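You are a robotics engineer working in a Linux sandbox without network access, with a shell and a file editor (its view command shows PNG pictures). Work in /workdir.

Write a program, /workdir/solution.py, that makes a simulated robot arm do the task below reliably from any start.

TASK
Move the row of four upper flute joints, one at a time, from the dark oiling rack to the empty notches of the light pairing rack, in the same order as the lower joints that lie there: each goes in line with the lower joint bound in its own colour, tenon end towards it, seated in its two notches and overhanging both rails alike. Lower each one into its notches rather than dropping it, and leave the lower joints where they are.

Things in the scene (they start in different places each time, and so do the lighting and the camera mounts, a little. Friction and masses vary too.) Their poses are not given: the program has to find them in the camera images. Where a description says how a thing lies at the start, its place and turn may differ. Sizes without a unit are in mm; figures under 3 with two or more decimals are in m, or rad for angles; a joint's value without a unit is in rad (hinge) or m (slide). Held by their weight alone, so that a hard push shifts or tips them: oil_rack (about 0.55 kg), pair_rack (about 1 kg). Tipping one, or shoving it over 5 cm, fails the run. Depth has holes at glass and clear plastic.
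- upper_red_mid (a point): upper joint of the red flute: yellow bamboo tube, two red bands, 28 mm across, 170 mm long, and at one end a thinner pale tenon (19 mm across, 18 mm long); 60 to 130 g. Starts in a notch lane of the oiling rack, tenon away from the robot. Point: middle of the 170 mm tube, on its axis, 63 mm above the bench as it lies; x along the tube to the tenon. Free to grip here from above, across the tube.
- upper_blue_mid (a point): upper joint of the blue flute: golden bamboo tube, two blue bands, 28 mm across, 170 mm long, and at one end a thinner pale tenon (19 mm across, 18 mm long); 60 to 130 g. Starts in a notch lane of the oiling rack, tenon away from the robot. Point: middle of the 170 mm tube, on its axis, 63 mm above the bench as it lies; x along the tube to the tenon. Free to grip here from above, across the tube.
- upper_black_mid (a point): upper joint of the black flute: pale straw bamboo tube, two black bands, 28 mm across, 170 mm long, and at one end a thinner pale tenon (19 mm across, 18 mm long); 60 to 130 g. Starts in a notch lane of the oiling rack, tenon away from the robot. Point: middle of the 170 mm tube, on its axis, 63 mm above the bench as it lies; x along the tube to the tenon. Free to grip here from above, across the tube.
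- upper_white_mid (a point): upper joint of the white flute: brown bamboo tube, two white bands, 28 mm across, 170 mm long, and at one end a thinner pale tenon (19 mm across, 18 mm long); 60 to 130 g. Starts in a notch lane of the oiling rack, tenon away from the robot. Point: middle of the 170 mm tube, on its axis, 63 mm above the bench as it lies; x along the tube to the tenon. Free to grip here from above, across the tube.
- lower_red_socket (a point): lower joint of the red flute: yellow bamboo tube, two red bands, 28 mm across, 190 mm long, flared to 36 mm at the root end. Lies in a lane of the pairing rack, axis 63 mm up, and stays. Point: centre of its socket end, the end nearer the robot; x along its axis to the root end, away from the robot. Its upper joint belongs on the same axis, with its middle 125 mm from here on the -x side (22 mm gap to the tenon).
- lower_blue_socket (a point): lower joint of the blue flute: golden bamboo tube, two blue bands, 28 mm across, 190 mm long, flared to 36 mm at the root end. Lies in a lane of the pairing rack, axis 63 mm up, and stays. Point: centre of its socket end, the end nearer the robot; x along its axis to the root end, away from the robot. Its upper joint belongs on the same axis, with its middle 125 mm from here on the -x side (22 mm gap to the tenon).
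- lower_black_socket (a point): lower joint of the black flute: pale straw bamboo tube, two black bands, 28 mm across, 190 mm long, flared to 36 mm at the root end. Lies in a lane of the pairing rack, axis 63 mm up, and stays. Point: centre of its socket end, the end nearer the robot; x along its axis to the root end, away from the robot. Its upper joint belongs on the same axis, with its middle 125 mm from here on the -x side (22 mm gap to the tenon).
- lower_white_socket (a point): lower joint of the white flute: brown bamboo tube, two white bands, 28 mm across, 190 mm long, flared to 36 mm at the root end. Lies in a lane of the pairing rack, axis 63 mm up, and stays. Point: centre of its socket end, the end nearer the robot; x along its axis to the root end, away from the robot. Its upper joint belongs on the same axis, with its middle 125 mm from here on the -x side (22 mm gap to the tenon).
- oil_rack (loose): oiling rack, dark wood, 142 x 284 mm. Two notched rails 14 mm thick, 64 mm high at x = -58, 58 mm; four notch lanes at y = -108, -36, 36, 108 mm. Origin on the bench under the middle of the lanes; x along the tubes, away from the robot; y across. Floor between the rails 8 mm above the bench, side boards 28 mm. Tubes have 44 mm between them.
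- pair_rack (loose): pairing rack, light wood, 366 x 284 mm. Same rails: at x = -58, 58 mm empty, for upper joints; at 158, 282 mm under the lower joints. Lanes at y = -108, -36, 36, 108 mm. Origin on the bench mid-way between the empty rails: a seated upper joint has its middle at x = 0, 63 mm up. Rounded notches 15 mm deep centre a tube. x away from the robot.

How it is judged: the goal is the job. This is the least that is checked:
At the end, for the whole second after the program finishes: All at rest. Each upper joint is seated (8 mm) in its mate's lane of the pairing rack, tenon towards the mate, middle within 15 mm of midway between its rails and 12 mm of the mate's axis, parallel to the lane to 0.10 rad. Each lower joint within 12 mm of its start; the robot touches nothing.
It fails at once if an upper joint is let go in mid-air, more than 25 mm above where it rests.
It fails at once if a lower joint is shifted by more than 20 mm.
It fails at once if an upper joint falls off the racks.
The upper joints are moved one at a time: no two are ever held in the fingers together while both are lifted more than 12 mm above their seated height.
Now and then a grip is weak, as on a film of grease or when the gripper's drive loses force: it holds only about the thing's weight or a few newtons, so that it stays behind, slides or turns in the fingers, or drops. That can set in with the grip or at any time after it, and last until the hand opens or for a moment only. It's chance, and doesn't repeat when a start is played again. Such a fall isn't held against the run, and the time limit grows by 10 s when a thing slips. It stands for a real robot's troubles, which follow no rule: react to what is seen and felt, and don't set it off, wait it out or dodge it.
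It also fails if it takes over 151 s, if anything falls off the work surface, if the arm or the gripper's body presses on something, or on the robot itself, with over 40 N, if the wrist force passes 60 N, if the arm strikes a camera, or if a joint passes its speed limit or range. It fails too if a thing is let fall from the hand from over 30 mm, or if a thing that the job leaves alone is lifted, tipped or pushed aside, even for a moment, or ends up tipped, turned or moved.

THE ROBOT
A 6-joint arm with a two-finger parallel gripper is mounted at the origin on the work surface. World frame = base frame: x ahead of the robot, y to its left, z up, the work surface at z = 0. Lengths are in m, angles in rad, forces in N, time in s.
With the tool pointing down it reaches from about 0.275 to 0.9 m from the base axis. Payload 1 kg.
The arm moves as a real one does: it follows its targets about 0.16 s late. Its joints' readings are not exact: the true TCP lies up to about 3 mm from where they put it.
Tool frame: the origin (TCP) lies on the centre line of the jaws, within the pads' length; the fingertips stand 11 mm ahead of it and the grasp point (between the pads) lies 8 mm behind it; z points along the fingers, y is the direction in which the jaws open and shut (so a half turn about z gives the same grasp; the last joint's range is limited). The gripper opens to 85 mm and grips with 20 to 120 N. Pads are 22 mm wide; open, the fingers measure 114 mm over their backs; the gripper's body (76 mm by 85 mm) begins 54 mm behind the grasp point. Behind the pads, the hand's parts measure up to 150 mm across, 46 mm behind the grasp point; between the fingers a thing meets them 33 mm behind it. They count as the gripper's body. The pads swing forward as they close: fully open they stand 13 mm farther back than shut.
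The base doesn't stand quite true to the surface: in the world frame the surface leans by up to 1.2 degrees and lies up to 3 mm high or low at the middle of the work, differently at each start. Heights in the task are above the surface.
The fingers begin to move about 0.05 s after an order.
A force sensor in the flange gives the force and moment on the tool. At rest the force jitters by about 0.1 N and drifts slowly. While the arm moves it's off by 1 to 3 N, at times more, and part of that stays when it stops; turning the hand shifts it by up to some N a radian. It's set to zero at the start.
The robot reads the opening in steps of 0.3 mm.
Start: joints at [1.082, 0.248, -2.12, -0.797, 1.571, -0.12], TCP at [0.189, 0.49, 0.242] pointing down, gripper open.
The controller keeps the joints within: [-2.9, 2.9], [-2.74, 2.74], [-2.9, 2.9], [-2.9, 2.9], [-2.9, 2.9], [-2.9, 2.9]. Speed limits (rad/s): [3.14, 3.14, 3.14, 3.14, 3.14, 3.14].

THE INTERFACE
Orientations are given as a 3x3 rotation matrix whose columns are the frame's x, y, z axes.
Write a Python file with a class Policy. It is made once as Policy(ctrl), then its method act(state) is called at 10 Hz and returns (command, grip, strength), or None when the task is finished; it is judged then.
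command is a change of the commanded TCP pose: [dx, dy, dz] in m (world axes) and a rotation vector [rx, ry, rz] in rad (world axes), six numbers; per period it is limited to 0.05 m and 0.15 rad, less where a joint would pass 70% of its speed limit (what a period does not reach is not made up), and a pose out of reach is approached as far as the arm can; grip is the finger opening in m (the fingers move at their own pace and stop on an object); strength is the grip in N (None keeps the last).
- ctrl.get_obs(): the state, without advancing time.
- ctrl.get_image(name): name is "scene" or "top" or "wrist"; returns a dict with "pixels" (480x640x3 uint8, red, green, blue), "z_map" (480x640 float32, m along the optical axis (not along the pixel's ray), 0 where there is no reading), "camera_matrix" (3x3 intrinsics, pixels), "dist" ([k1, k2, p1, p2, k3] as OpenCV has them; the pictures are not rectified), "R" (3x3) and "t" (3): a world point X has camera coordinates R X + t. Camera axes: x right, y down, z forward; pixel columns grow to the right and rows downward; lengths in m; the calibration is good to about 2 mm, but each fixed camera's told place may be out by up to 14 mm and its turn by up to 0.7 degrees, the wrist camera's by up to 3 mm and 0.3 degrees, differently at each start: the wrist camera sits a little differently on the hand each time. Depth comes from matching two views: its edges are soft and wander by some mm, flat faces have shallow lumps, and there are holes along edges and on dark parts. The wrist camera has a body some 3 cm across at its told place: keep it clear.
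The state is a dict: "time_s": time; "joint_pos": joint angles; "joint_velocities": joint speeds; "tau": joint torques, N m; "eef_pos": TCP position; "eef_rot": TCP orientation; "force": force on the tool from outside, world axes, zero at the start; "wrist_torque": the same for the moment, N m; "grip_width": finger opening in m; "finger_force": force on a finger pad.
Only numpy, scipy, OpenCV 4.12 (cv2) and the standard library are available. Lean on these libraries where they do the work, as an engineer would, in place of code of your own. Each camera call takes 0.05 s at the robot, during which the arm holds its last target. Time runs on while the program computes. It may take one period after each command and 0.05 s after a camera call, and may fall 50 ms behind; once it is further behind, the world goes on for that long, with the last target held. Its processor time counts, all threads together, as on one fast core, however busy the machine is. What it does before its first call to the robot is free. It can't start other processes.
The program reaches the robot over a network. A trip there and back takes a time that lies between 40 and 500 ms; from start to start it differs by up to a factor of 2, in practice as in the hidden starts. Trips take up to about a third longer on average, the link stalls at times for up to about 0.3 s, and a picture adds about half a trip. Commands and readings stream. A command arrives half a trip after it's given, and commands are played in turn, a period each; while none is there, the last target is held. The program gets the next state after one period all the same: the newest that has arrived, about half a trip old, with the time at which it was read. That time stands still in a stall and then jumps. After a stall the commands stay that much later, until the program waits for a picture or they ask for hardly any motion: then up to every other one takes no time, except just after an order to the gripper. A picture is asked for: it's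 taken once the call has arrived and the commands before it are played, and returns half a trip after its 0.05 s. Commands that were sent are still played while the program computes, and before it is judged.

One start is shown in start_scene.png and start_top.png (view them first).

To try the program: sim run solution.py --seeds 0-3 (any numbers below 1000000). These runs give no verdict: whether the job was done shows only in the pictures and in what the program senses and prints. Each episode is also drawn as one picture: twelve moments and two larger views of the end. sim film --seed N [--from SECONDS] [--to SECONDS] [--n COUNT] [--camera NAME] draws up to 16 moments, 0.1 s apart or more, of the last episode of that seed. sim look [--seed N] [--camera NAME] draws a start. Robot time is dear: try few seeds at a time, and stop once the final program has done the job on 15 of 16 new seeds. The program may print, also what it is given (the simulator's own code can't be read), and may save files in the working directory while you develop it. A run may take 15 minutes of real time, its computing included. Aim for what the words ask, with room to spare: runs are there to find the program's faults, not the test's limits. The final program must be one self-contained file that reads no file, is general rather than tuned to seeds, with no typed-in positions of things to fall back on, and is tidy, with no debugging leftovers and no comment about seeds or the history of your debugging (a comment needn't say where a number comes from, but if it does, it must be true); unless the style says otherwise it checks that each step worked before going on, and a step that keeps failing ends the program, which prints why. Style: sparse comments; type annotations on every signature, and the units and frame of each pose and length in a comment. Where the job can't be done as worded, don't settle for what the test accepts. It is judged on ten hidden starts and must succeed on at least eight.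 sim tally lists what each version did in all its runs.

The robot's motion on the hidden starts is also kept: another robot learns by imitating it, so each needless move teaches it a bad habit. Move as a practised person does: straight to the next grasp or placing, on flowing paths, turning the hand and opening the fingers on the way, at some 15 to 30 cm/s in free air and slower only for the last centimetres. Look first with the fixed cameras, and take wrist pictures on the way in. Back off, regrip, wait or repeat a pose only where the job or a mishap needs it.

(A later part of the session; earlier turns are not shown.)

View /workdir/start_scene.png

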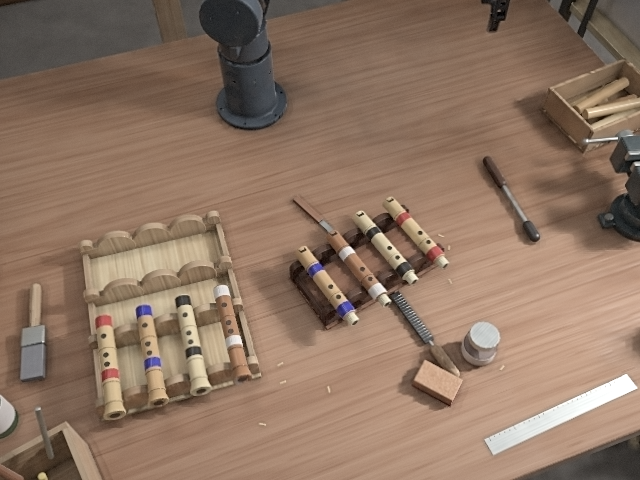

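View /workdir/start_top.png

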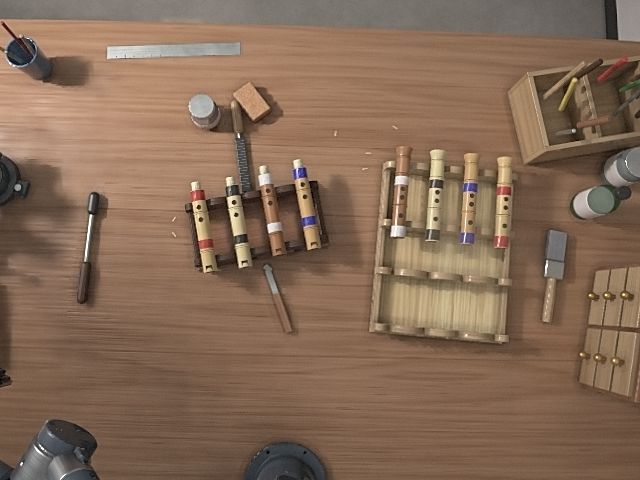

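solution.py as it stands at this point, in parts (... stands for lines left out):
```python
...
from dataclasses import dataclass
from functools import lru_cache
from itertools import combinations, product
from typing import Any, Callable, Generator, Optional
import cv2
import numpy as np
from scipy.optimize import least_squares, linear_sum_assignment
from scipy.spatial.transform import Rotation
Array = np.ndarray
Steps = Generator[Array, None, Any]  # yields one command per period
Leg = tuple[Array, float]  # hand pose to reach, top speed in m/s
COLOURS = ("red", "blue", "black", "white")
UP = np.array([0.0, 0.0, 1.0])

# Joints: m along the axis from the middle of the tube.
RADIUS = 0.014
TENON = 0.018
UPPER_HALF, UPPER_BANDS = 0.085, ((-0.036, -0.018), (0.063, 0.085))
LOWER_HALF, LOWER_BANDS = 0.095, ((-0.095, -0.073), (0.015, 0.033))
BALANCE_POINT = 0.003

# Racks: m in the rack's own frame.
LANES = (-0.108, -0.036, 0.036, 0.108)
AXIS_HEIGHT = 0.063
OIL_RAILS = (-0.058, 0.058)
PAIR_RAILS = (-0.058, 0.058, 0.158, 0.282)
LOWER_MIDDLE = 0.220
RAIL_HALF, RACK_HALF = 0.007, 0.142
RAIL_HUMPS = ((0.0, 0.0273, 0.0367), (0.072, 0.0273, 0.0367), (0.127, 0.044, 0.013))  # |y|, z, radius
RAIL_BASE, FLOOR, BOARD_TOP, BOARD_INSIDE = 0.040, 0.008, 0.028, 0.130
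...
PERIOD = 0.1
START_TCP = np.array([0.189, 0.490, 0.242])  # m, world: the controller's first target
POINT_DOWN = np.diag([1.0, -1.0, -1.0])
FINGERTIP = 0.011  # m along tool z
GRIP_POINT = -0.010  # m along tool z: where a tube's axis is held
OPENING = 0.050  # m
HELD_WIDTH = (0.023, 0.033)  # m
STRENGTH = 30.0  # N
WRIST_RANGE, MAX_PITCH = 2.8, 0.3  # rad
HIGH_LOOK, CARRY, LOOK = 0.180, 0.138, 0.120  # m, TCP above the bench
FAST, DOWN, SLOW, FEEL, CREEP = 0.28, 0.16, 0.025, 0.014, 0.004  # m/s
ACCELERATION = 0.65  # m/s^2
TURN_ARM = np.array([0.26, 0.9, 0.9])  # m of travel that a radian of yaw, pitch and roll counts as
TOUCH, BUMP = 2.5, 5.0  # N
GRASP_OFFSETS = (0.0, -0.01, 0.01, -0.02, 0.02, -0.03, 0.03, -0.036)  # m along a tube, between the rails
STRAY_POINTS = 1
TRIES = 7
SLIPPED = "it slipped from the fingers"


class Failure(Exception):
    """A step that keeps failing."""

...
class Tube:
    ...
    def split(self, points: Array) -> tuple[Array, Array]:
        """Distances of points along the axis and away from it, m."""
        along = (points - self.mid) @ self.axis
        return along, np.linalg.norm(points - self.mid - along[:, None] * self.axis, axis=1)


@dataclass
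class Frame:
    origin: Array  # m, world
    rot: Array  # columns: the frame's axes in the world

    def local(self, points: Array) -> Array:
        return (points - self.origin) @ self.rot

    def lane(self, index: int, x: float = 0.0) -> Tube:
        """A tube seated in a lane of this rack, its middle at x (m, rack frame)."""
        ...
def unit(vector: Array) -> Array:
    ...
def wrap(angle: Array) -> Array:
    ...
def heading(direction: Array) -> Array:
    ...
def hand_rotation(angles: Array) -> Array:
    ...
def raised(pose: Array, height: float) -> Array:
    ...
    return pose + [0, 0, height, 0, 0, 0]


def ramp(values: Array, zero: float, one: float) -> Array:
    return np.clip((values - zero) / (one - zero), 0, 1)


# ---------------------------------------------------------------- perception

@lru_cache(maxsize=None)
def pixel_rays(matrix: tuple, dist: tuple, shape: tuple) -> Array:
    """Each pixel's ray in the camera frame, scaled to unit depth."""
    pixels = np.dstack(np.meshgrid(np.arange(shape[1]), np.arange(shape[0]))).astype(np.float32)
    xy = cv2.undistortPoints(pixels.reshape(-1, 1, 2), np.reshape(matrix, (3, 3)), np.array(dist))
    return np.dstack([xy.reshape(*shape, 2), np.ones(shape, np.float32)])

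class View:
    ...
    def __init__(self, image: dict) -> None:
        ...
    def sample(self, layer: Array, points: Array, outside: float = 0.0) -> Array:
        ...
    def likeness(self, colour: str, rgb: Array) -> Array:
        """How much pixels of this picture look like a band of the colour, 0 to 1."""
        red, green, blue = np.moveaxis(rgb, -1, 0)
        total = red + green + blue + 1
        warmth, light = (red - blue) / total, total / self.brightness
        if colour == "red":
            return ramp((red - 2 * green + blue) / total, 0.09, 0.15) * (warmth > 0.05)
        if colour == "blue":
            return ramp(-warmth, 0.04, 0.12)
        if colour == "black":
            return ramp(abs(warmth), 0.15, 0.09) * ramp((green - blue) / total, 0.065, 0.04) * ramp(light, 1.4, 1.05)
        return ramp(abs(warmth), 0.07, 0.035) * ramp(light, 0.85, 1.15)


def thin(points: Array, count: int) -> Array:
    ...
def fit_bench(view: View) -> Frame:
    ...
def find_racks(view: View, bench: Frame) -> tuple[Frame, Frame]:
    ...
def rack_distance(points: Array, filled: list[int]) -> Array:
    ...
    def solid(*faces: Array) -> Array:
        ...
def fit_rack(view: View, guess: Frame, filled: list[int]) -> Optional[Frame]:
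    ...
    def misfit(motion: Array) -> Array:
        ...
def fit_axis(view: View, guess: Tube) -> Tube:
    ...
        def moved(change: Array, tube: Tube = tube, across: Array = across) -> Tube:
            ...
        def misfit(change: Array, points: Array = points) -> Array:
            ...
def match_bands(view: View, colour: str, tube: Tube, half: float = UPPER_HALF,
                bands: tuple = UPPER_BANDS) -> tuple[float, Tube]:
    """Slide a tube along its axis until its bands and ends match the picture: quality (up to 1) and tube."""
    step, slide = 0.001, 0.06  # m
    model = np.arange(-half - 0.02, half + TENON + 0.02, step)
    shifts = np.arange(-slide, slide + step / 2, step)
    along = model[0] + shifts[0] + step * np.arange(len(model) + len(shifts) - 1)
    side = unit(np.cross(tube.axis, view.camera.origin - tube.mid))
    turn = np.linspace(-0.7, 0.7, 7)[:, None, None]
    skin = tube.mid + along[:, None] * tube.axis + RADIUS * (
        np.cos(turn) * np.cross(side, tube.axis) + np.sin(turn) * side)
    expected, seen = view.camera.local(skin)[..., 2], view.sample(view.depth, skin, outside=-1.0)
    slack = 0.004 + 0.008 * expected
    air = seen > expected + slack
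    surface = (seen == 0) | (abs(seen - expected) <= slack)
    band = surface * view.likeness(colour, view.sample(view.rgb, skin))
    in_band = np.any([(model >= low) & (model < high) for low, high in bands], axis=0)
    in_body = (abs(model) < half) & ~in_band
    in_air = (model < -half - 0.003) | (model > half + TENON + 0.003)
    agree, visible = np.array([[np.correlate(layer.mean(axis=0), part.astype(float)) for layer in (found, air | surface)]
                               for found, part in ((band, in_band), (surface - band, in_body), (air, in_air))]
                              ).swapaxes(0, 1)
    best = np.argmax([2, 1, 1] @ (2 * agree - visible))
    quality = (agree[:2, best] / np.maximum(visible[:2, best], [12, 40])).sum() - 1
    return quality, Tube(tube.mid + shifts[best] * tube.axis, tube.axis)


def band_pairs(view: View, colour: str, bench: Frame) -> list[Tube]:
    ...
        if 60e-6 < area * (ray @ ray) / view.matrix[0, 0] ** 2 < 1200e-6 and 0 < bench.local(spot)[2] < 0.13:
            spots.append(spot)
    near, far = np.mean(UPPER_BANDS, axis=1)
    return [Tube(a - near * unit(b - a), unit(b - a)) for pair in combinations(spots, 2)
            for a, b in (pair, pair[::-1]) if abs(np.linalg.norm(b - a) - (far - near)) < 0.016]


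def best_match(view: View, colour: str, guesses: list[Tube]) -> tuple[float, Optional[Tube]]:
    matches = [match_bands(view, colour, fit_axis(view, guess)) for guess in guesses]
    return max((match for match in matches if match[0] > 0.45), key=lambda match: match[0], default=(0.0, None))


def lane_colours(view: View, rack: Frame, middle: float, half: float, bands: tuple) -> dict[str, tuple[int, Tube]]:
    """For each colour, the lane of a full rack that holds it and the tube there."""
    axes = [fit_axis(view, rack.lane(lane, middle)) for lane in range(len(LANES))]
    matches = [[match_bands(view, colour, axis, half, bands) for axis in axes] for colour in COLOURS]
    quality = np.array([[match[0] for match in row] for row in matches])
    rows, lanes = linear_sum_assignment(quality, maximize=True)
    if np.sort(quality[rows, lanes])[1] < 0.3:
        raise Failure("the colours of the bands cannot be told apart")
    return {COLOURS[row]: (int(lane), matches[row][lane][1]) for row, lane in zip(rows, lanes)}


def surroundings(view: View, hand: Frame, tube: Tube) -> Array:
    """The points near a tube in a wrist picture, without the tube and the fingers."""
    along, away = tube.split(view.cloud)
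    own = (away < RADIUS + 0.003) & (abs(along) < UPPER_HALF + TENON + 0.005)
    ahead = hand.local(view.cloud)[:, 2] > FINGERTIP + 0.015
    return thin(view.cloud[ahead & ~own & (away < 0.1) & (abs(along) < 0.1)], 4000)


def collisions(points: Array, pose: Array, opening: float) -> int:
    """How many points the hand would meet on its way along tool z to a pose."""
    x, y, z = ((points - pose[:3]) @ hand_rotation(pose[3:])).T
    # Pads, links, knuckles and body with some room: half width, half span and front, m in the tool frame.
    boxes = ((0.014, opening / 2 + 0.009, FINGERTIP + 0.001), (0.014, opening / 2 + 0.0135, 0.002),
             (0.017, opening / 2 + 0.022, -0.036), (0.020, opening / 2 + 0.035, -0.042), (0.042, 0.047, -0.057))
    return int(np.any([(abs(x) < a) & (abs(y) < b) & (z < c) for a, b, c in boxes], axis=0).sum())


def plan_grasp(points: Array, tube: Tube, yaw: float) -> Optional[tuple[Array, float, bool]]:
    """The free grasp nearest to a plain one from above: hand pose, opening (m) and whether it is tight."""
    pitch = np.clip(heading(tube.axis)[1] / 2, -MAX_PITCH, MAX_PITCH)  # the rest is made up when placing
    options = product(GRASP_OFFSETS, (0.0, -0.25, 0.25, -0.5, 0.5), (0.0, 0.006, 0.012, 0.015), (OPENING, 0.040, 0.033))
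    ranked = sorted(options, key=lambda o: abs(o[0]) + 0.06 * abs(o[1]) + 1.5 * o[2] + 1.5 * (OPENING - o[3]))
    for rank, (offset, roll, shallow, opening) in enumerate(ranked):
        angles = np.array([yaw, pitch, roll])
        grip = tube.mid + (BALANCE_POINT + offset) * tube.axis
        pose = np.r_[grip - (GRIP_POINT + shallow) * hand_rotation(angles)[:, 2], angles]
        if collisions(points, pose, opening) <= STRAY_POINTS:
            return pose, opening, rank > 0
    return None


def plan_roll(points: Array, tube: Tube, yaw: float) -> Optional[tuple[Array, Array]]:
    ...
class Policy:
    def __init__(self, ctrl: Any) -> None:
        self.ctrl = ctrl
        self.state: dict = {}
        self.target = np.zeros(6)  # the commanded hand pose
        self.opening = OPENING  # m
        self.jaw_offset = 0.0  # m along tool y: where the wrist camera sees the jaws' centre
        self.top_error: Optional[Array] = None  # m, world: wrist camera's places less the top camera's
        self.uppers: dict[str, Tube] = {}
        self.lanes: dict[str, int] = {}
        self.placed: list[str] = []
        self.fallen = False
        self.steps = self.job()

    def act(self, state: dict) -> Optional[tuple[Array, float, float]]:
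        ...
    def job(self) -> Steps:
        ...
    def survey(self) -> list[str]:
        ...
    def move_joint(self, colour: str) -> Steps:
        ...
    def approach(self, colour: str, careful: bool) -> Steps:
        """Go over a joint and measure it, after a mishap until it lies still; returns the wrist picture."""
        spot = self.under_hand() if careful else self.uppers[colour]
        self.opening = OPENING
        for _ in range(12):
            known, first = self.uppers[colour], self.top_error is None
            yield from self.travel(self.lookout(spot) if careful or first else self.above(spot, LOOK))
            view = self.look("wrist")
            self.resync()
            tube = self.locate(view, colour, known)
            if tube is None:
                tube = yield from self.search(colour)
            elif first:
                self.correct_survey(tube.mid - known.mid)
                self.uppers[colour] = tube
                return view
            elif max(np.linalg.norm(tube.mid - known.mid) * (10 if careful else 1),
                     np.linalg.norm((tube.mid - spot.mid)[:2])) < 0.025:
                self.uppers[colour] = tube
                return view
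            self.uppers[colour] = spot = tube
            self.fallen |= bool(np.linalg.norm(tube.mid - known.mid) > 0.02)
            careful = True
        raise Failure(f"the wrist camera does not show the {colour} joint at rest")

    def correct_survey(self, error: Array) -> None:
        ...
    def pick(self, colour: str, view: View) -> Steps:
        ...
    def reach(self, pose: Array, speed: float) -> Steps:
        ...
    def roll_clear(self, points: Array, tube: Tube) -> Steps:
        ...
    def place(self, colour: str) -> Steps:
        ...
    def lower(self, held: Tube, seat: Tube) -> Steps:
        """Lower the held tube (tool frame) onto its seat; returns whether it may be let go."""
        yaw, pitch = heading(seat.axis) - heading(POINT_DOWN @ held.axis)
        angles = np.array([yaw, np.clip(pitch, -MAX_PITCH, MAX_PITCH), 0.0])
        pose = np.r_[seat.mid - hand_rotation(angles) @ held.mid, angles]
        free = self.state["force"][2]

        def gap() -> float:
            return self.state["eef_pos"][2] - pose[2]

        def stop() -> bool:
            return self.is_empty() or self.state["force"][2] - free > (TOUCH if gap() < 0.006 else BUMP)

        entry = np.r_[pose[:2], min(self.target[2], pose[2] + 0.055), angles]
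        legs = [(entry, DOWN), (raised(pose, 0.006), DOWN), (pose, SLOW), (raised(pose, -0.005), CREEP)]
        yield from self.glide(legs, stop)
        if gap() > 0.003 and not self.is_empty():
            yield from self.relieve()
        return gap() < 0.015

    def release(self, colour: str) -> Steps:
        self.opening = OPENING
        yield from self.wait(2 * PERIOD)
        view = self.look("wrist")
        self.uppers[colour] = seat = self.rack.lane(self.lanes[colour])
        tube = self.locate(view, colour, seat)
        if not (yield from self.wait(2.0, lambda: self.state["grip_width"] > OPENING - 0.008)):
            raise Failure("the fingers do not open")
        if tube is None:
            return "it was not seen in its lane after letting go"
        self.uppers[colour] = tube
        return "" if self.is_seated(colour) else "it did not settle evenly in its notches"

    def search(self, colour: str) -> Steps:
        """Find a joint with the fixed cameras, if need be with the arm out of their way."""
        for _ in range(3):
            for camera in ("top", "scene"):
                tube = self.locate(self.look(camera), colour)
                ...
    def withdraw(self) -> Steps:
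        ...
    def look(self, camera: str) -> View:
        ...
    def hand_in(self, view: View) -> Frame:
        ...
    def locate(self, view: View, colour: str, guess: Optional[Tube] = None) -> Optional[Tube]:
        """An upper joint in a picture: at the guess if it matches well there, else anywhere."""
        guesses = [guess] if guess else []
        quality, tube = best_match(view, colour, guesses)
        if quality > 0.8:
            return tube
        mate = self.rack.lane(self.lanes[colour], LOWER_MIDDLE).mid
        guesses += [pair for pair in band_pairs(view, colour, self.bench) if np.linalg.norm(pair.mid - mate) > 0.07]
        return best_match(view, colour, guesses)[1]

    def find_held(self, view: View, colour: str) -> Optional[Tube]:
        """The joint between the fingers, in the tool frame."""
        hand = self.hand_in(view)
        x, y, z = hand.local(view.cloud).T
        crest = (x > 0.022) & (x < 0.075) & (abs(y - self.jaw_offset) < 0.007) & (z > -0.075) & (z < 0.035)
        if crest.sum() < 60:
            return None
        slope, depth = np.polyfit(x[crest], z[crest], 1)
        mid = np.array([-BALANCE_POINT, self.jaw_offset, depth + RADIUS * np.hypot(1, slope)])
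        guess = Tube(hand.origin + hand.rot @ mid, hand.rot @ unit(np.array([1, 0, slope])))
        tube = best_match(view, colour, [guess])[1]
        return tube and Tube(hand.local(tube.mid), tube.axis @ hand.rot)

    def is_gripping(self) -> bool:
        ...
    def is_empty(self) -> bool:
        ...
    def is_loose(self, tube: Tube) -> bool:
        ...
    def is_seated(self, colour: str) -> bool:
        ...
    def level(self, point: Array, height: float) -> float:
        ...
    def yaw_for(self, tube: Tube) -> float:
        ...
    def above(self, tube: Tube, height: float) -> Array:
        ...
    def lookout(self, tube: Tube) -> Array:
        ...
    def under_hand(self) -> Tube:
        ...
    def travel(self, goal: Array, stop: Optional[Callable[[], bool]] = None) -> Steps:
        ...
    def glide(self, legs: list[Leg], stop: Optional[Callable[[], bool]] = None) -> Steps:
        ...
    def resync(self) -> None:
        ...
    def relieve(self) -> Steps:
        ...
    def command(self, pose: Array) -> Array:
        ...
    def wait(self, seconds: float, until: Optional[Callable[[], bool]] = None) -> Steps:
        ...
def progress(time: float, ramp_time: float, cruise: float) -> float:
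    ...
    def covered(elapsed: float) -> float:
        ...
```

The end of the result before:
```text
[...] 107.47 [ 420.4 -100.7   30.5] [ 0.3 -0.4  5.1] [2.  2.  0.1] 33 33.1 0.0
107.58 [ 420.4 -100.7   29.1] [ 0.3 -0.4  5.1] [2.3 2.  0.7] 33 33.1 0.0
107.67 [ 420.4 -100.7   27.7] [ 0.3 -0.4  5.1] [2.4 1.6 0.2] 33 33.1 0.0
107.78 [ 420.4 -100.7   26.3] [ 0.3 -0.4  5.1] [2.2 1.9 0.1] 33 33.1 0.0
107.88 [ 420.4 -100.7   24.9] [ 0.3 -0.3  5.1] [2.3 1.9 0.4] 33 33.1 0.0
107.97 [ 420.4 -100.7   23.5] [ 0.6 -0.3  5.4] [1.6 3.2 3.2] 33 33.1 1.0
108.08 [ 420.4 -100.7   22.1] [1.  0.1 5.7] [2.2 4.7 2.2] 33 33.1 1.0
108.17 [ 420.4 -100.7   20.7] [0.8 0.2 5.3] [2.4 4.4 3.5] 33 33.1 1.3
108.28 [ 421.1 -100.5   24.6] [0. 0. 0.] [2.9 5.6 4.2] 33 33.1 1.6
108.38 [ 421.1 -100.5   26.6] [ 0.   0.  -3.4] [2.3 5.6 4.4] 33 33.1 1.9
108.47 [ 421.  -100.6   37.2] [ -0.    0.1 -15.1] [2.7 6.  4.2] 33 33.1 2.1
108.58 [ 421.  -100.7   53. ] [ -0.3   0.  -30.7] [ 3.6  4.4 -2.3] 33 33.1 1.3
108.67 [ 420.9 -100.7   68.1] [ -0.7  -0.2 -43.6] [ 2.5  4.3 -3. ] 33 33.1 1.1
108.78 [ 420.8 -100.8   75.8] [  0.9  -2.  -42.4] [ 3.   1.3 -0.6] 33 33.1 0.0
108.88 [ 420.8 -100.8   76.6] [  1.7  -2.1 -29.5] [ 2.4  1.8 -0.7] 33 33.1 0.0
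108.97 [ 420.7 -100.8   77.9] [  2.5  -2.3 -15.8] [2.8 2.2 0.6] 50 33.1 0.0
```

```bash
cd /workdir; python3 - <<'E'
s=open('solution.py').read()
def rep(a,b):
    global s
    assert s.count(a)==1,a
    s=s.replace(a,b)
rep('def collisions(points: Array, pose: Array, opening: float) -> int:\n    """How many points the hand would meet on its way along tool z to a pose."""',
    'def collisions(points: Array, pose: Array, opening: float, room: float = ROOM) -> int:\n    """How many points come within room (m) of the hand on its way along tool z to a pose."""')
i=s.index("    # Pads, links");j=s.index("def plan_grasp")
s=s[:i]+'''    # Pads, links, knuckles and body: half width, half span and front, m in the tool frame.
    boxes = ((0.012, opening / 2 + 0.0075, FINGERTIP - 0.0005), (0.012, opening / 2 + 0.012, 0.0),
             (0.015, opening / 2 + 0.020, -0.038), (0.018, opening / 2 + 0.033, -0.044), (0.040, 0.045, -0.059))
    hit = [(abs(x) < a + room) & (abs(y) < b + room) & (z < c + room) for a, b, c in boxes]
    return int(np.any(hit, axis=0).sum())


'''+s[j:]
rep("STRAY_POINTS = 1\n","ROOM = 0.0015  # m\nSTRAY_POINTS = 1\n")
rep("for rank, (offset, roll, shallow, opening) in enumerate(ranked):","for rank, (room, (offset, roll, shallow, opening)) in enumerate(product((ROOM, 0.0), ranked)):")
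rep("collisions(points, pose, opening) <=","collisions(points, pose, opening, room) <=")
rep("(raised(pose, 0.006), DOWN)","(raised(pose, 0.009), DOWN)")
rep("        pose = np.r_[seat.mid - hand_rotation(angles) @ held.mid, angles]\n","        mid = np.r_[np.clip(held.mid[0], -0.036, 0.036), held.mid[1:]]  # keeps the pads off the rails\n        pose = np.r_[seat.mid - hand_rotation(angles) @ mid, angles]\n")
open('solution.py','w').write(s)
E
cat > t7.py <<'E'
import solution as S
from solution import *
import pickle,glob,time
np.set_printoptions(precision=2,suppress=True,linewidth=220)
runs=[pickle.load(open(f'data/r{k}.pkl','rb'))[1] for k in(87201,10194,5428,65553,61120,19829,81993,85906)]
old=View.likeness
def mk(a,b,c,d):
    def f(self,colour,rgb):
        if colour!='black':return old(self,colour,rgb)
        r,g,bl=np.moveaxis(rgb,-1,0);T=r+g+bl+1;l=T/self.brightness
        return ramp(abs(r-bl)/T,c,d)*ramp((g-bl)/T*np.maximum(l,.0),a,b)*ramp(l,1.4,1.05)
    return f
data=[]
for pics in runs:
    v=View(pics[0][1]);b=fit_bench(v);p,o=find_racks(v,b);U=lane_colours(v,o,0,UPPER_HALF,UPPER_BANDS);W=[]
    for n,i,ob in pics[2:]:
        w=View(i)
        if ob['grip_width']<.03 or ob['eef_pos'][2]<.08:
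            q,t=best_match(w,'black',[Tube(w.camera.origin+ob['eef_rot']@[-.07,.022,.123],ob['eef_rot'][:,0])])
            if t:W.append((w,t))
    data.append((v,U,W,b,View(pics[2][1])))
for name,f in(('old',old),('a',mk(.055,.03,.15,.09)),('b',mk(.055,.03,.2,.12)),('c',mk(.045,.025,.2,.12))):
    View.likeness=f
    print(name,np.array([match_bands(v,'black',U['black'][1])[0] for v,U,*_ in data]),np.array([match_bands(w,'black',t)[0] for d in data for w,t in d[2]]))
View.likeness=old
rng=np.random.default_rng(0)
for v,U,W,b,w in data:
    c=min(COLOURS,key=lambda c:np.linalg.norm(U[c][1].mid[:2]-w.camera.origin[:2]+.068*U[c][1].axis[:2]+.022*np.cross(UP,U[c][1].axis)[:2]));q,t=best_match(w,c,band_pairs(w,c,b));r=[]
    for e in(.015,.022,.03):
        ok=0
        for _ in range(20):
            q,x=best_match(w,c,[Tube(t.mid+e*unit(rng.normal(size=3)*[1,1,.6]),t.axis)]);ok+=x is not None and np.linalg.norm(x.mid-t.mid)<.003
        r.append(ok)
    print(c,(t.mid-U[c][1].mid)*1e3,r)
E
python3 t7.py
```

```text
old [0.47 0.48 0.38 0.5  0.54 0.55 0.39 0.54] [0.85 0.86 0.86 0.85 0.84 0.83 0.75 0.78 0.86 0.87 0.86 0.86 0.87 0.88 0.78 0.8 ]
a [0.52 0.57 0.42 0.56 0.61 0.61 0.51 0.64] [0.84 0.86 0.88 0.87 0.83 0.86 0.76 0.78 0.81 0.88 0.86 0.89 0.82 0.87 0.78 0.8 ]
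b [0.56 0.62 0.46 0.59 0.66 0.66 0.6  0.71] [0.83 0.87 0.89 0.89 0.82 0.88 0.77 0.77 0.79 0.87 0.86 0.89 0.8  0.86 0.78 0.8 ]
c [0.49 0.57 0.41 0.53 0.6  0.61 0.52 0.65] [0.85 0.86 0.88 0.86 0.83 0.89 0.77 0.79 0.83 0.88 0.86 0.89 0.83 0.87 0.79 0.8 ]
white [-12.    -3.16  -1.66] [np.int64(20), np.int64(17), np.int64(8)]
red [  7.73 -17.06   5.17] [np.int64(20), np.int64(14), np.int64(12)]
white [-16.65  -2.76 -10.4 ] [np.int64(20), np.int64(9), np.int64(4)]
red [-1.85  7.6  -9.59] [np.int64(17), np.int64(14), np.int64(6)]
black [ 5.66 -2.15  5.63] [np.int64(19), np.int64(11), np.int64(8)]
red [ 0.99 -2.21  2.43] [np.int64(19), np.int64(12), np.int64(10)]
black [-1.49  4.69  0.89] [np.int64(18), np.int64(12), np.int64(5)]
blue [-0.99  0.21  4.86] [np.int64(19), np.int64(15), np.int64(6)]
```

```bash
cd /workdir; python3 - <<'E'
s=open('solution.py').read()
def rep(a,b):
    global s
    assert s.count(a)==1,a
    s=s.replace(a,b)
def between(a,b,new):
    global s
    i=s.index(a);j=s.index(b,i);s=s[:i]+new+s[j:]
rep("            return ramp(abs(warmth), 0.15, 0.09) * ramp((green - blue) / total, 0.065, 0.04) * ramp(light, 1.4, 1.05)",
"""            yellow = (green - blue) / self.brightness  # tells straw in shadow from black
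            return ramp(abs(warmth), 0.17, 0.11) * ramp(yellow, 0.055, 0.03) * ramp(light, 1.4, 1.05)""")
between("def best_match","def lane_colours",'''def best_match(view: View, colour: str, guesses: list[Tube], mate: Array, least: float = 0.45) -> Optional[Tube]:
    """The best fit of an upper joint from some guesses, away from its look-alike mate's middle (m, world)."""
    matches = [match_bands(view, colour, fit_axis(view, guess)) for guess in guesses]
    good = [match for match in matches if match[0] > least and np.linalg.norm(match[1].mid - mate) > 0.085]
    return max(good, key=lambda match: match[0])[1] if good else None


''')
between("        guesses = [guess] if guess else []","    def find_held",'''        mate, guesses = self.mate(colour), []
        if guess:
            tube = best_match(view, colour, [guess], mate, least=0.72)
            if tube:
                return tube
            across = (unit(np.cross(UP, guess.axis)), UP)
            guesses = [Tube(guess.mid + shift * way, guess.axis) for way in across for shift in (-0.018, 0.018)] + [guess]
        return best_match(view, colour, guesses + band_pairs(view, colour, self.bench), mate)

    def mate(self, colour: str) -> Array:
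        return self.rack.lane(self.lanes[colour], LOWER_MIDDLE).mid

''')
rep("best_match(view, colour, [guess])[1]","best_match(view, colour, [guess], self.mate(colour))")
rep('''            if tube is None:
                tube = yield from self.search(colour)
            elif first:
                self.correct_survey(tube.mid - known.mid)
                self.uppers[colour] = tube
                return view
            elif max(np.linalg.norm(tube.mid - known.mid) * (10 if careful else 1),
                     np.linalg.norm((tube.mid - spot.mid)[:2])) < 0.025:
                self.uppers[colour] = tube
                return view
            self.uppers[colour] = spot = tube
''','''            if tube is None:
                tube = yield from self.search(colour)
            else:
                if first:
                    self.correct_survey(tube.mid - known.mid)
                still = np.linalg.norm(tube.mid - known.mid) < (0.0025 if careful else 0.025)
                if first or (still and np.linalg.norm((tube.mid - spot.mid)[:2]) < 0.025):
                    self.uppers[colour] = tube
                    return view
            self.uppers[colour] = spot = tube
''')
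rep('''    agree, visible = np.array([[np.correlate(layer.mean(axis=0), part.astype(float)) for layer in (found, air | surface)]
                               for found, part in ((band, in_band), (surface - band, in_body), (air, in_air))]
                              ).swapaxes(0, 1)
''','''    parts = np.array([in_band, in_body, in_air], float)
    agree = np.array([np.correlate(found.mean(axis=0), part) for found, part in zip((band, surface - band, air), parts)])
    visible = np.array([np.correlate((air | surface).mean(axis=0), part) for part in parts])
''')
rep("        self.steps = self.job()\n","""        self.steps = self.job()
""")
open('solution.py','w').write(s)
E
awk 'length>120{print FILENAME": "FNR": "length}' solution.py; sed -n '/^class Policy/,$p' solution.py
```

```text
solution.py: 295: 121
solution.py: 644: 122
class Policy:
    def __init__(self, ctrl: Any) -> None:
        self.ctrl = ctrl
        self.state: dict = {}
        self.target = np.zeros(6)  # the commanded hand pose
        self.opening = OPENING  # m
        self.jaw_offset = 0.0  # m along tool y: where the wrist camera sees the jaws' centre
        self.top_error: Optional[Array] = None  # m, world: wrist camera's places less the top camera's
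        self.uppers: dict[str, Tube] = {}
        self.lanes: dict[str, int] = {}
        self.placed: list[str] = []
        self.fallen = False
        self.steps = self.job()

    def act(self, state: dict) -> Optional[tuple[Array, float, float]]:
        self.state = state
        try:
            command = next(self.steps, None)
        except Failure as failure:
            print(f"stopped: {failure}")
            return None
        return None if command is None else (command, self.opening, STRENGTH)

    def job(self) -> Steps:
        order = self.survey()
        for _ in range(3):
            for colour in order:
                if colour not in self.placed:
                    yield from self.move_joint(colour)
            yield from self.withdraw()
            if len(self.placed) == len(order):
                print("done: all four upper joints were seen seated")
                return
        raise Failure("the placed joints do not stay seated")

    def survey(self) -> list[str]:
        """Find racks and joints; the order of work starts on the side nearest the pairing rack."""
        top = View(self.ctrl.get_image("top"))
        camera = View(self.ctrl.get_image("wrist")).camera
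        state = self.ctrl.get_obs()
        hand = Frame(state["eef_pos"], state["eef_rot"])
        self.mount = Frame(hand.local(camera.origin), hand.rot.T @ camera.rot)  # wrist camera, tool frame
        self.target = np.r_[START_TCP, heading(hand.rot[:, 0])[0], 0, 0]
        self.home = self.target.copy()
        self.bench = fit_bench(top)
        self.rack, oil_rack = find_racks(top, self.bench)
        lowers = lane_colours(top, self.rack, LOWER_MIDDLE, LOWER_HALF, LOWER_BANDS)
        uppers = lane_colours(top, oil_rack, 0.0, UPPER_HALF, UPPER_BANDS)
        self.lanes = {colour: lane for colour, (lane, _) in lowers.items()}
        self.uppers = {colour: tube for colour, (_, tube) in uppers.items()}
        side = np.sign(oil_rack.local(self.rack.origin)[1])
        return sorted(COLOURS, key=lambda colour: -side * uppers[colour][0])

    def move_joint(self, colour: str) -> Steps:
        trouble = ""
        for _ in range(TRIES):
            view = yield from self.approach(colour, careful=bool(trouble))
            if self.is_seated(colour):
                trouble = ""
            else:
                trouble = (yield from self.pick(colour, view)) or (yield from self.place(colour))
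            if not trouble:
                self.placed.append(colour)
                return
            print(f"{colour} joint: {trouble}")
        raise Failure(f"the {colour} joint was tried {TRIES} times; the last time {trouble}")

    def approach(self, colour: str, careful: bool) -> Steps:
        """Go over a joint and measure it, after a mishap until it lies still; returns the wrist picture."""
        spot = self.under_hand() if careful else self.uppers[colour]
        self.opening = OPENING
        for _ in range(12):
            known, first = self.uppers[colour], self.top_error is None
            yield from self.travel(self.lookout(spot) if careful or first else self.above(spot, LOOK))
            view = self.look("wrist")
            self.resync()
            tube = self.locate(view, colour, known)
            if tube is None:
                tube = yield from self.search(colour)
            else:
                if first:
                    self.correct_survey(tube.mid - known.mid)
                still = np.linalg.norm(tube.mid - known.mid) < (0.0025 if careful else 0.025)
                if first or (still and np.linalg.norm((tube.mid - spot.mid)[:2]) < 0.025):
                    self.uppers[colour] = tube
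                    return view
            self.uppers[colour] = spot = tube
            self.fallen |= bool(np.linalg.norm(tube.mid - known.mid) > 0.02)
            careful = True
        raise Failure(f"the wrist camera does not show the {colour} joint at rest")

    def correct_survey(self, error: Array) -> None:
        """Shift what the top camera found by its error (m, world) on one joint."""
        self.top_error = error
        self.bench.origin = self.bench.origin + error
        self.rack.origin = self.rack.origin + error
        self.uppers = {colour: Tube(tube.mid + error, tube.axis) for colour, tube in self.uppers.items()}

    def pick(self, colour: str, view: View) -> Steps:
        """Take hold of a joint; returns what went wrong, if anything."""
        tube = self.uppers[colour]
        points = surroundings(view, self.hand_in(view), tube)
        grasp = plan_grasp(points, tube, self.yaw_for(tube))
        if grasp is None:
            yield from self.roll_clear(points, tube)
            return "there was no room for the fingers beside it"
        pose, self.opening, tight = grasp
        if (yield from self.reach(pose, FEEL if tight or self.is_loose(tube) else DOWN)):
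            return "the hand met something on the way down"
        yield from self.wait(PERIOD)
        opening, self.opening = self.opening, 0.0
        yield from self.wait(2.0, lambda: self.is_gripping() or self.is_empty())
        if not self.is_gripping():
            self.opening = opening
            yield from self.wait(2.0, lambda: self.state["grip_width"] > opening - 0.003)
            yield from self.glide([(raised(self.target, 0.06), DOWN)])
            return "the fingers got no firm hold"
        return ""

    def reach(self, pose: Array, speed: float) -> Steps:
        """Come in along tool z to a pose, backing out on a bump; returns whether there was one."""
        rot = hand_rotation(pose[3:])
        pose = pose - np.r_[self.jaw_offset * rot[:, 1], 0, 0, 0]
        entry = pose - np.r_[0.06 * rot[:, 2], 0, 0, 0]
        legs = [(entry, DOWN), (pose, speed)]
        if speed < DOWN:
            yield from self.glide([legs.pop(0)])
            yield from self.wait(3 * PERIOD)
        free, limit = self.state["force"], BUMP if speed < DOWN else 2 * BUMP
        if not (yield from self.glide(legs, lambda: np.linalg.norm(self.state["force"] - free) > limit)):
            return False
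        yield from self.relieve()
        yield from self.glide([(entry, DOWN)])
        return True

    def roll_clear(self, points: Array, tube: Tube) -> Steps:
        """Roll a tube away from what it lies against, under the shut fingertips."""
        plan = plan_roll(points, tube, self.yaw_for(tube))
        if plan is None:
            raise Failure("a fallen joint lies where the hand cannot get at it")
        pose, stroke = plan
        self.opening = 0.0
        if (yield from self.reach(raised(pose, 0.004), FEEL)):
            return
        free = self.state["force"]
        yield from self.glide([(raised(pose, -0.004), CREEP)], lambda: self.state["force"][2] - free[2] > TOUCH)
        yield from self.glide([(self.target + stroke, SLOW)],
                              lambda: np.linalg.norm(self.state["force"] - free) > 4 * BUMP)
        yield from self.glide([(raised(self.target, 0.06), DOWN)])

    def place(self, colour: str) -> Steps:
        """Carry the held joint to its lane and seat it; returns what went wrong, if anything."""
        lane = self.lanes[colour]
        for height in (LOOK, LOOK + 0.025, HIGH_LOOK):
            hover = self.above(self.rack.lane(lane), height)
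            if (yield from self.travel(hover, self.is_empty)):
                return SLIPPED
            view = self.look("wrist")
            held = self.find_held(view, colour)
            if self.is_empty():
                return SLIPPED
            if held is None and height == HIGH_LOOK:
                held = Tube(np.array([-BALANCE_POINT, self.jaw_offset, GRIP_POINT]), np.array([1.0, 0.0, 0.0]))
            rack = fit_rack(view, self.rack, [self.lanes[other] for other in self.placed])
            if rack is None or held is None:
                continue
            self.rack, self.jaw_offset = rack, float(np.clip(held.mid[1], -0.005, 0.005))
            rested = yield from self.lower(held, rack.lane(lane))
            if self.is_empty():
                return SLIPPED
            if rested:
                return (yield from self.release(colour))
        raise Failure(f"the {colour} joint cannot be brought down into its lane; it is still held")

    def lower(self, held: Tube, seat: Tube) -> Steps:
        """Lower the held tube (tool frame) onto its seat; returns whether it may be let go."""
        yaw, pitch = heading(seat.axis) - heading(POINT_DOWN @ held.axis)
        angles = np.array([yaw, np.clip(pitch, -MAX_PITCH, MAX_PITCH), 0.0])
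        mid = np.r_[np.clip(held.mid[0], -0.036, 0.036), held.mid[1:]]  # keeps the pads off the rails
        pose = np.r_[seat.mid - hand_rotation(angles) @ mid, angles]
        free = self.state["force"][2]

        def gap() -> float:
            return self.state["eef_pos"][2] - pose[2]

        def stop() -> bool:
            return self.is_empty() or self.state["force"][2] - free > (TOUCH if gap() < 0.006 else BUMP)

        entry = np.r_[pose[:2], min(self.target[2], pose[2] + 0.055), angles]
        legs = [(entry, DOWN), (raised(pose, 0.009), DOWN), (pose, SLOW), (raised(pose, -0.005), CREEP)]
        yield from self.glide(legs, stop)
        if gap() > 0.003 and not self.is_empty():
            yield from self.relieve()
        return gap() < 0.015

    def release(self, colour: str) -> Steps:
        self.opening = OPENING
        yield from self.wait(2 * PERIOD)
        view = self.look("wrist")
        self.uppers[colour] = seat = self.rack.lane(self.lanes[colour])
        tube = self.locate(view, colour, seat)
        if not (yield from self.wait(2.0, lambda: self.state["grip_width"] > OPENING - 0.008)):
            raise Failure("the fingers do not open")
        if tube is None:
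            return "it was not seen in its lane after letting go"
        self.uppers[colour] = tube
        return "" if self.is_seated(colour) else "it did not settle evenly in its notches"

    def search(self, colour: str) -> Steps:
        """Find a joint with the fixed cameras, if need be with the arm out of their way."""
        for _ in range(3):
            for camera in ("top", "scene"):
                tube = self.locate(self.look(camera), colour)
                if tube is not None:
                    known_error = camera == "top" and self.top_error is not None
                    return Tube(tube.mid + self.top_error, tube.axis) if known_error else tube
            yield from self.travel(self.home)
        raise Failure(f"no camera shows the {colour} joint")

    def withdraw(self) -> Steps:
        """Lift clear; if a joint has fallen, look again at all the placed ones."""
        if not self.fallen:
            yield from self.glide([(raised(self.target, 0.08), FAST)])
            return
        self.fallen = False
        yield from self.travel(self.above(Tube(self.rack.origin, self.rack.rot[:, 0]), HIGH_LOOK + 0.03))
        view = self.look("wrist")
        self.rack = fit_rack(view, self.rack, list(self.lanes.values())) or self.rack
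        for colour in list(self.placed):
            tube = self.locate(view, colour, self.rack.lane(self.lanes[colour]))
            self.uppers[colour] = tube or self.uppers[colour]
            if tube is None or not self.is_seated(colour):
                self.placed.remove(colour)

    # ------------------------------------------------------------ sensing

    def look(self, camera: str) -> View:
        view = View(self.ctrl.get_image(camera))
        self.state = self.ctrl.get_obs()
        return view

    def hand_in(self, view: View) -> Frame:
        """The tool frame at the moment of a wrist picture."""
        rot = view.camera.rot @ self.mount.rot.T
        return Frame(view.camera.origin - rot @ self.mount.origin, rot)

    def locate(self, view: View, colour: str, guess: Optional[Tube] = None) -> Optional[Tube]:
        """An upper joint in a picture: at the guess if it matches well there, else anywhere."""
        mate, guesses = self.mate(colour), []
        if guess:
            tube = best_match(view, colour, [guess], mate, least=0.72)
            if tube:
                return tube
            across = (unit(np.cross(UP, guess.axis)), UP)
            guesses = [Tube(guess.mid + shift * way, guess.axis) for way in across for shift in (-0.018, 0.018)] + [guess]
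        return best_match(view, colour, guesses + band_pairs(view, colour, self.bench), mate)

    def mate(self, colour: str) -> Array:
        return self.rack.lane(self.lanes[colour], LOWER_MIDDLE).mid

    def find_held(self, view: View, colour: str) -> Optional[Tube]:
        """The joint between the fingers, in the tool frame."""
        hand = self.hand_in(view)
        x, y, z = hand.local(view.cloud).T
        crest = (x > 0.022) & (x < 0.075) & (abs(y - self.jaw_offset) < 0.007) & (z > -0.075) & (z < 0.035)
        if crest.sum() < 60:
            return None
        slope, depth = np.polyfit(x[crest], z[crest], 1)
        mid = np.array([-BALANCE_POINT, self.jaw_offset, depth + RADIUS * np.hypot(1, slope)])
        guess = Tube(hand.origin + hand.rot @ mid, hand.rot @ unit(np.array([1, 0, slope])))
        tube = best_match(view, colour, [guess], self.mate(colour))
        return tube and Tube(hand.local(tube.mid), tube.axis @ hand.rot)

    def is_gripping(self) -> bool:
        return HELD_WIDTH[0] < self.state["grip_width"] < HELD_WIDTH[1] and self.state["finger_force"] > STRENGTH / 3

    def is_empty(self) -> bool:
        return self.state["grip_width"] < 0.015

    def is_loose(self, tube: Tube) -> bool:
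        """Whether a tube lies at another height than in a pair of notches, and so may roll."""
        return abs(self.bench.local(tube.mid)[2] - AXIS_HEIGHT) > 0.009

    def is_seated(self, colour: str) -> bool:
        tube, seat = self.uppers[colour], self.rack.lane(self.lanes[colour])
        error = abs((tube.mid - seat.mid) @ self.rack.rot)  # m, rack frame
        return bool((error < [0.006, 0.005, 0.005]).all() and tube.axis @ seat.axis > np.cos(0.05))

    # ------------------------------------------------------------ motion

    def level(self, point: Array, height: float) -> float:
        """World z (m) at a height above the bench, over a point."""
        return point[2] - self.bench.local(point[:3])[2] + height

    def yaw_for(self, tube: Tube) -> float:
        """Hand yaw with tool x towards the tenon, as near as the last joint allows."""
        bearing = np.arctan2(tube.mid[1], tube.mid[0])
        return bearing + np.clip(wrap(heading(tube.axis)[0] - bearing), -WRIST_RANGE, WRIST_RANGE)

    def above(self, tube: Tube, height: float) -> Array:
        """Hand pose over a tube, the TCP at a height (m) above the bench, or more if the tube lies high."""
        point = tube.mid + BALANCE_POINT * tube.axis
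        z = max(self.level(point, height), point[2] + height - AXIS_HEIGHT)
        return np.array([point[0], point[1], z, self.yaw_for(tube), 0, 0])

    def lookout(self, tube: Tube) -> Array:
        """Hand pose from which the fingers hide little of what lies beside a tube."""
        return self.above(Tube(tube.mid - 0.015 * tube.axis, tube.axis), HIGH_LOOK)

    def under_hand(self) -> Tube:
        tcp = self.state["eef_pos"]
        return Tube(np.r_[tcp[:2], self.level(tcp, AXIS_HEIGHT)], self.state["eef_rot"][:, 0])

    def travel(self, goal: Array, stop: Optional[Callable[[], bool]] = None) -> Steps:
        """Arc up, over and down to a pose; returns whether stop ended the move."""
        legs = [(goal, FAST)]
        if np.linalg.norm((goal - self.target)[:2]) > 0.01 or abs(goal[3] - self.target[3]) > 0.1:
            rise = self.level(self.target, CARRY) - self.target[2]
            fall = self.level(goal, CARRY) - goal[2]
            if rise > 0.025:
                legs = [(raised(self.target, rise), FAST), (raised(goal, max(fall, 0)), FAST), (goal, DOWN)]
        return (yield from self.glide(legs, stop))

    def glide(self, legs: list[Leg], stop: Optional[Callable[[], bool]] = None) -> Steps:
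        """Run through poses, each leg starting as the last slows down; returns whether stop ended the move."""
        start = previous = self.target
        timed, end, last_ramp = [], 0.0, 0.0
        for pose, speed in legs:
            change, previous = pose - previous, pose
            length = max(np.linalg.norm(change[:3]), np.linalg.norm(TURN_ARM * change[3:]), 1e-6)
            speed = min(speed, np.sqrt(length * ACCELERATION))
            ramp_time, cruise = speed / ACCELERATION, length / speed
            begin = end - min(last_ramp, cruise + ramp_time)
            timed.append((change, begin, ramp_time, cruise))
            end, last_ramp = begin + cruise + ramp_time, ramp_time
        for time in PERIOD * np.arange(1, np.ceil(end / PERIOD) + 1):
            if stop and stop():
                return True
            yield self.command(start + sum(change * progress(time - begin, ramp_time, cruise)
                                           for change, begin, ramp_time, cruise in timed))
        return False

    def resync(self) -> None:
        """If the free arm has come to rest off its target, the controller cut a command short."""
        resting = np.abs(self.state["joint_velocities"]).max() < 0.015
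        if resting and np.linalg.norm(self.state["eef_pos"] - self.target[:3]) > 0.008:
            turn = Rotation.from_matrix(self.state["eef_rot"] @ POINT_DOWN).as_euler("ZYX") - self.target[3:]
            self.target = np.r_[self.state["eef_pos"], self.target[3:] + wrap(turn)]

    def relieve(self) -> Steps:
        """Take the target back at once to where the hand was when it met something."""
        back = np.clip(self.state["eef_pos"] - self.target[:3], -0.025, 0.025)
        yield self.command(self.target + np.r_[back, 0, 0, 0])

    def command(self, pose: Array) -> Array:
        turn = Rotation.from_matrix(hand_rotation(pose[3:]) @ hand_rotation(self.target[3:]).T)
        change, self.target = np.r_[pose[:3] - self.target[:3], turn.as_rotvec()], pose
        return change

    def wait(self, seconds: float, until: Optional[Callable[[], bool]] = None) -> Steps:
        """Hold still; returns whether until came true in time."""
        for _ in range(round(seconds / PERIOD)):
            if until and until():
                return True
            yield np.zeros(6)
        return bool(until and until())


def progress(time: float, ramp_time: float, cruise: float) -> float:
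    """Share of a leg done at a time, its speed rising and falling along half cosines."""
    def covered(elapsed: float) -> float:
        phase = np.clip(elapsed / ramp_time, 0, 1)
        return ramp_time * (phase - np.sin(np.pi * phase) / np.pi) / 2 + max(elapsed - ramp_time, 0)

    return (covered(time) - covered(time - cruise)) / cruise
```

```bash
cd /workdir; python3 - <<'E'
s=open('solution.py').read()
def rep(a,b):
    global s
    assert s.count(a)==1,a
    s=s.replace(a,b)
rep('''    agree = np.array([np.correlate(found.mean(axis=0), part) for found, part in zip((band, surface - band, air), parts)])
''','''    found = np.mean([band, surface - band, air], axis=1)
    agree = np.array([np.correlate(profile, part) for profile, part in zip(found, parts)])
''')
rep('''            guesses = [Tube(guess.mid + shift * way, guess.axis) for way in across for shift in (-0.018, 0.018)] + [guess]
''','''            guesses = [guess] + [Tube(guess.mid + step * way, guess.axis) for way in across for step in (-0.018, 0.018)]
''')
rep('''            return self.is_empty() or self.state["force"][2] - free > (TOUCH if gap() < 0.006 else BUMP)
''','''            touching = self.state["force"][2] - free > (TOUCH if gap() < 0.006 else BUMP)
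            return touching or self.state["grip_width"] < HELD_WIDTH[0]
''')
rep("if gap() > 0.003 and not self.is_empty():","if gap() > 0.003:")
rep('''        back = np.clip(self.state["eef_pos"] - self.target[:3], -0.025, 0.025)
''','''        back = self.state["eef_pos"] - self.target[:3]
        back *= 0.045 / max(np.linalg.norm(back), 0.045)
''')
rep("self.wait(2.0, lambda: self.is_gripping()","self.wait(1.5, lambda: self.is_gripping()")
rep('''class Policy:
''','''class Policy:
    mount: Frame  # the wrist camera, in the tool frame
    bench: Frame
    rack: Frame  # the pairing rack
    home: Array  # hand pose at the start, clear of the fixed cameras' view

''')
rep("hand.rot.T @ camera.rot)  # wrist camera, tool frame","hand.rot.T @ camera.rot)")
rep("    origin: Array  # m, world\n    rot: Array  # columns: the frame's axes in the world","    origin: Array  # m, in the parent frame\n    rot: Array  # columns: the frame's axes in the parent frame")
rep("BALANCE_POINT = 0.003\n","BALANCE_POINT = 0.003  # the tenon draws the weight a little its way\n")
i=s.index("\n\ndef progress");prog=s[i:];s=s[:i]
rep("\n\n# ---------------------------------------------------------------- perception",prog+"\n\n# ---------------------------------------------------------------- perception")
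rep("def surroundings","# ---------------------------------------------------------------- grasp planning\n\ndef surroundings")
open('solution.py','w').write(s)
E
awk 'length>120{print FILENAME": "FNR": "length}' solution.py; tail -3 solution.py; sed -n 100,125p solution.py; rm -f data/i*; sim run solution.py --seeds 100-107
```

```text
                return True
            yield np.zeros(6)
        return bool(until and until())
    """Yaw and pitch (rad) that turn world x onto a unit vector."""
    return np.array([np.arctan2(direction[1], direction[0]), -np.arcsin(direction[2])])


def hand_rotation(angles: Array) -> Array:
    return Rotation.from_euler("ZYX", angles).as_matrix() @ POINT_DOWN


def raised(pose: Array, height: float) -> Array:
    """The hand pose moved up by height (m, world z)."""
    return pose + [0, 0, height, 0, 0, 0]


def ramp(values: Array, zero: float, one: float) -> Array:
    return np.clip((values - zero) / (one - zero), 0, 1)


def progress(time: float, ramp_time: float, cruise: float) -> float:
    """Share of a leg done at a time, its speed rising and falling along half cosines."""
    def covered(elapsed: float) -> float:
        phase = np.clip(elapsed / ramp_time, 0, 1)
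        return ramp_time * (phase - np.sin(np.pi * phase) / np.pi) / 2 + max(elapsed - ramp_time, 0)

    return (covered(time) - covered(time - cruise)) / cruise


seed 100: ran (36.02 s, 0.54 s of it while the program computed)
  peaks (forces smoothed over 0.04 s; joint_speed as a share of its limit): {'wrist_N': 7.78, 'joint_speed': 0.21}
  printed:
    done: all four upper joints were seen seated
seed 101: ran (37.78 s, 0.52 s of it while the program computed)
  peaks (forces smoothed over 0.04 s; joint_speed as a share of its limit): {'wrist_N': 8.58, 'joint_speed': 0.22}
  printed:
    white joint: it slipped from the fingers
    done: all four upper joints were seen seated
seed 102: ran (35.2 s, 0.68 s of it while the program computed)
  peaks (forces smoothed over 0.04 s; joint_speed as a share of its limit): {'wrist_N': 11.12, 'joint_speed': 0.41}
  printed:
    done: all four upper joints were seen seated
seed 103: ran (34.66 s, 0.58 s of it while the program computed)
  peaks (forces smoothed over 0.04 s; joint_speed as a share of its limit): {'wrist_N': 8.12, 'joint_speed': 0.28}
  printed:
    done: all four upper joints were seen seated
seed 104: ran (36.73 s, 0.55 s of it while the program computed)
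  peaks (forces smoothed over 0.04 s; joint_speed as a share of its limit): {'wrist_N': 8.05, 'joint_speed': 0.3}
  printed:
    white joint: it slipped from the fingers
    done: all four upper joints were seen seated
seed 105: ran (39.43 s, 0.64 s of it while the program computed)
  peaks (forces smoothed over 0.04 s; joint_speed as a share of its limit): {'wrist_N': 8.64, 'joint_speed': 0.3}
  printed:
    done: all four upper joints were seen seated
seed 106: ran (35.48 s, 0.5 s of it while the program computed)
  peaks (forces smoothed over 0.04 s; joint_speed as a share of its limit): {'wrist_N': 10.38, 'joint_speed': 0.32}
  printed:
    done: all four upper joints were seen seated
seed 107: ran (34.66 s, 0.47 s of it while the program computed)
  peaks (forces smoothed over 0.04 s; joint_speed as a share of its limit): {'wrist_N': 8.94, 'joint_speed': 0.29}
  printed:
    done: all four upper joints were seen seated
seed 100 drawn, picture: /workdir/pics/film_31_100.png
seed 101 drawn, picture: /workdir/pics/film_31_101.png
seed 102 drawn, picture: /workdir/pics/film_31_102.png
seed 103 drawn, picture: /workdir/pics/film_31_103.png
seed 104 drawn, picture: /workdir/pics/film_31_104.png
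seed 105 drawn, picture: /workdir/pics/film_31_105.png
seed 106 drawn, picture: /workdir/pics/film_31_106.png
seed 107 drawn, picture: /workdir/pics/film_31_107.png
8 run
```

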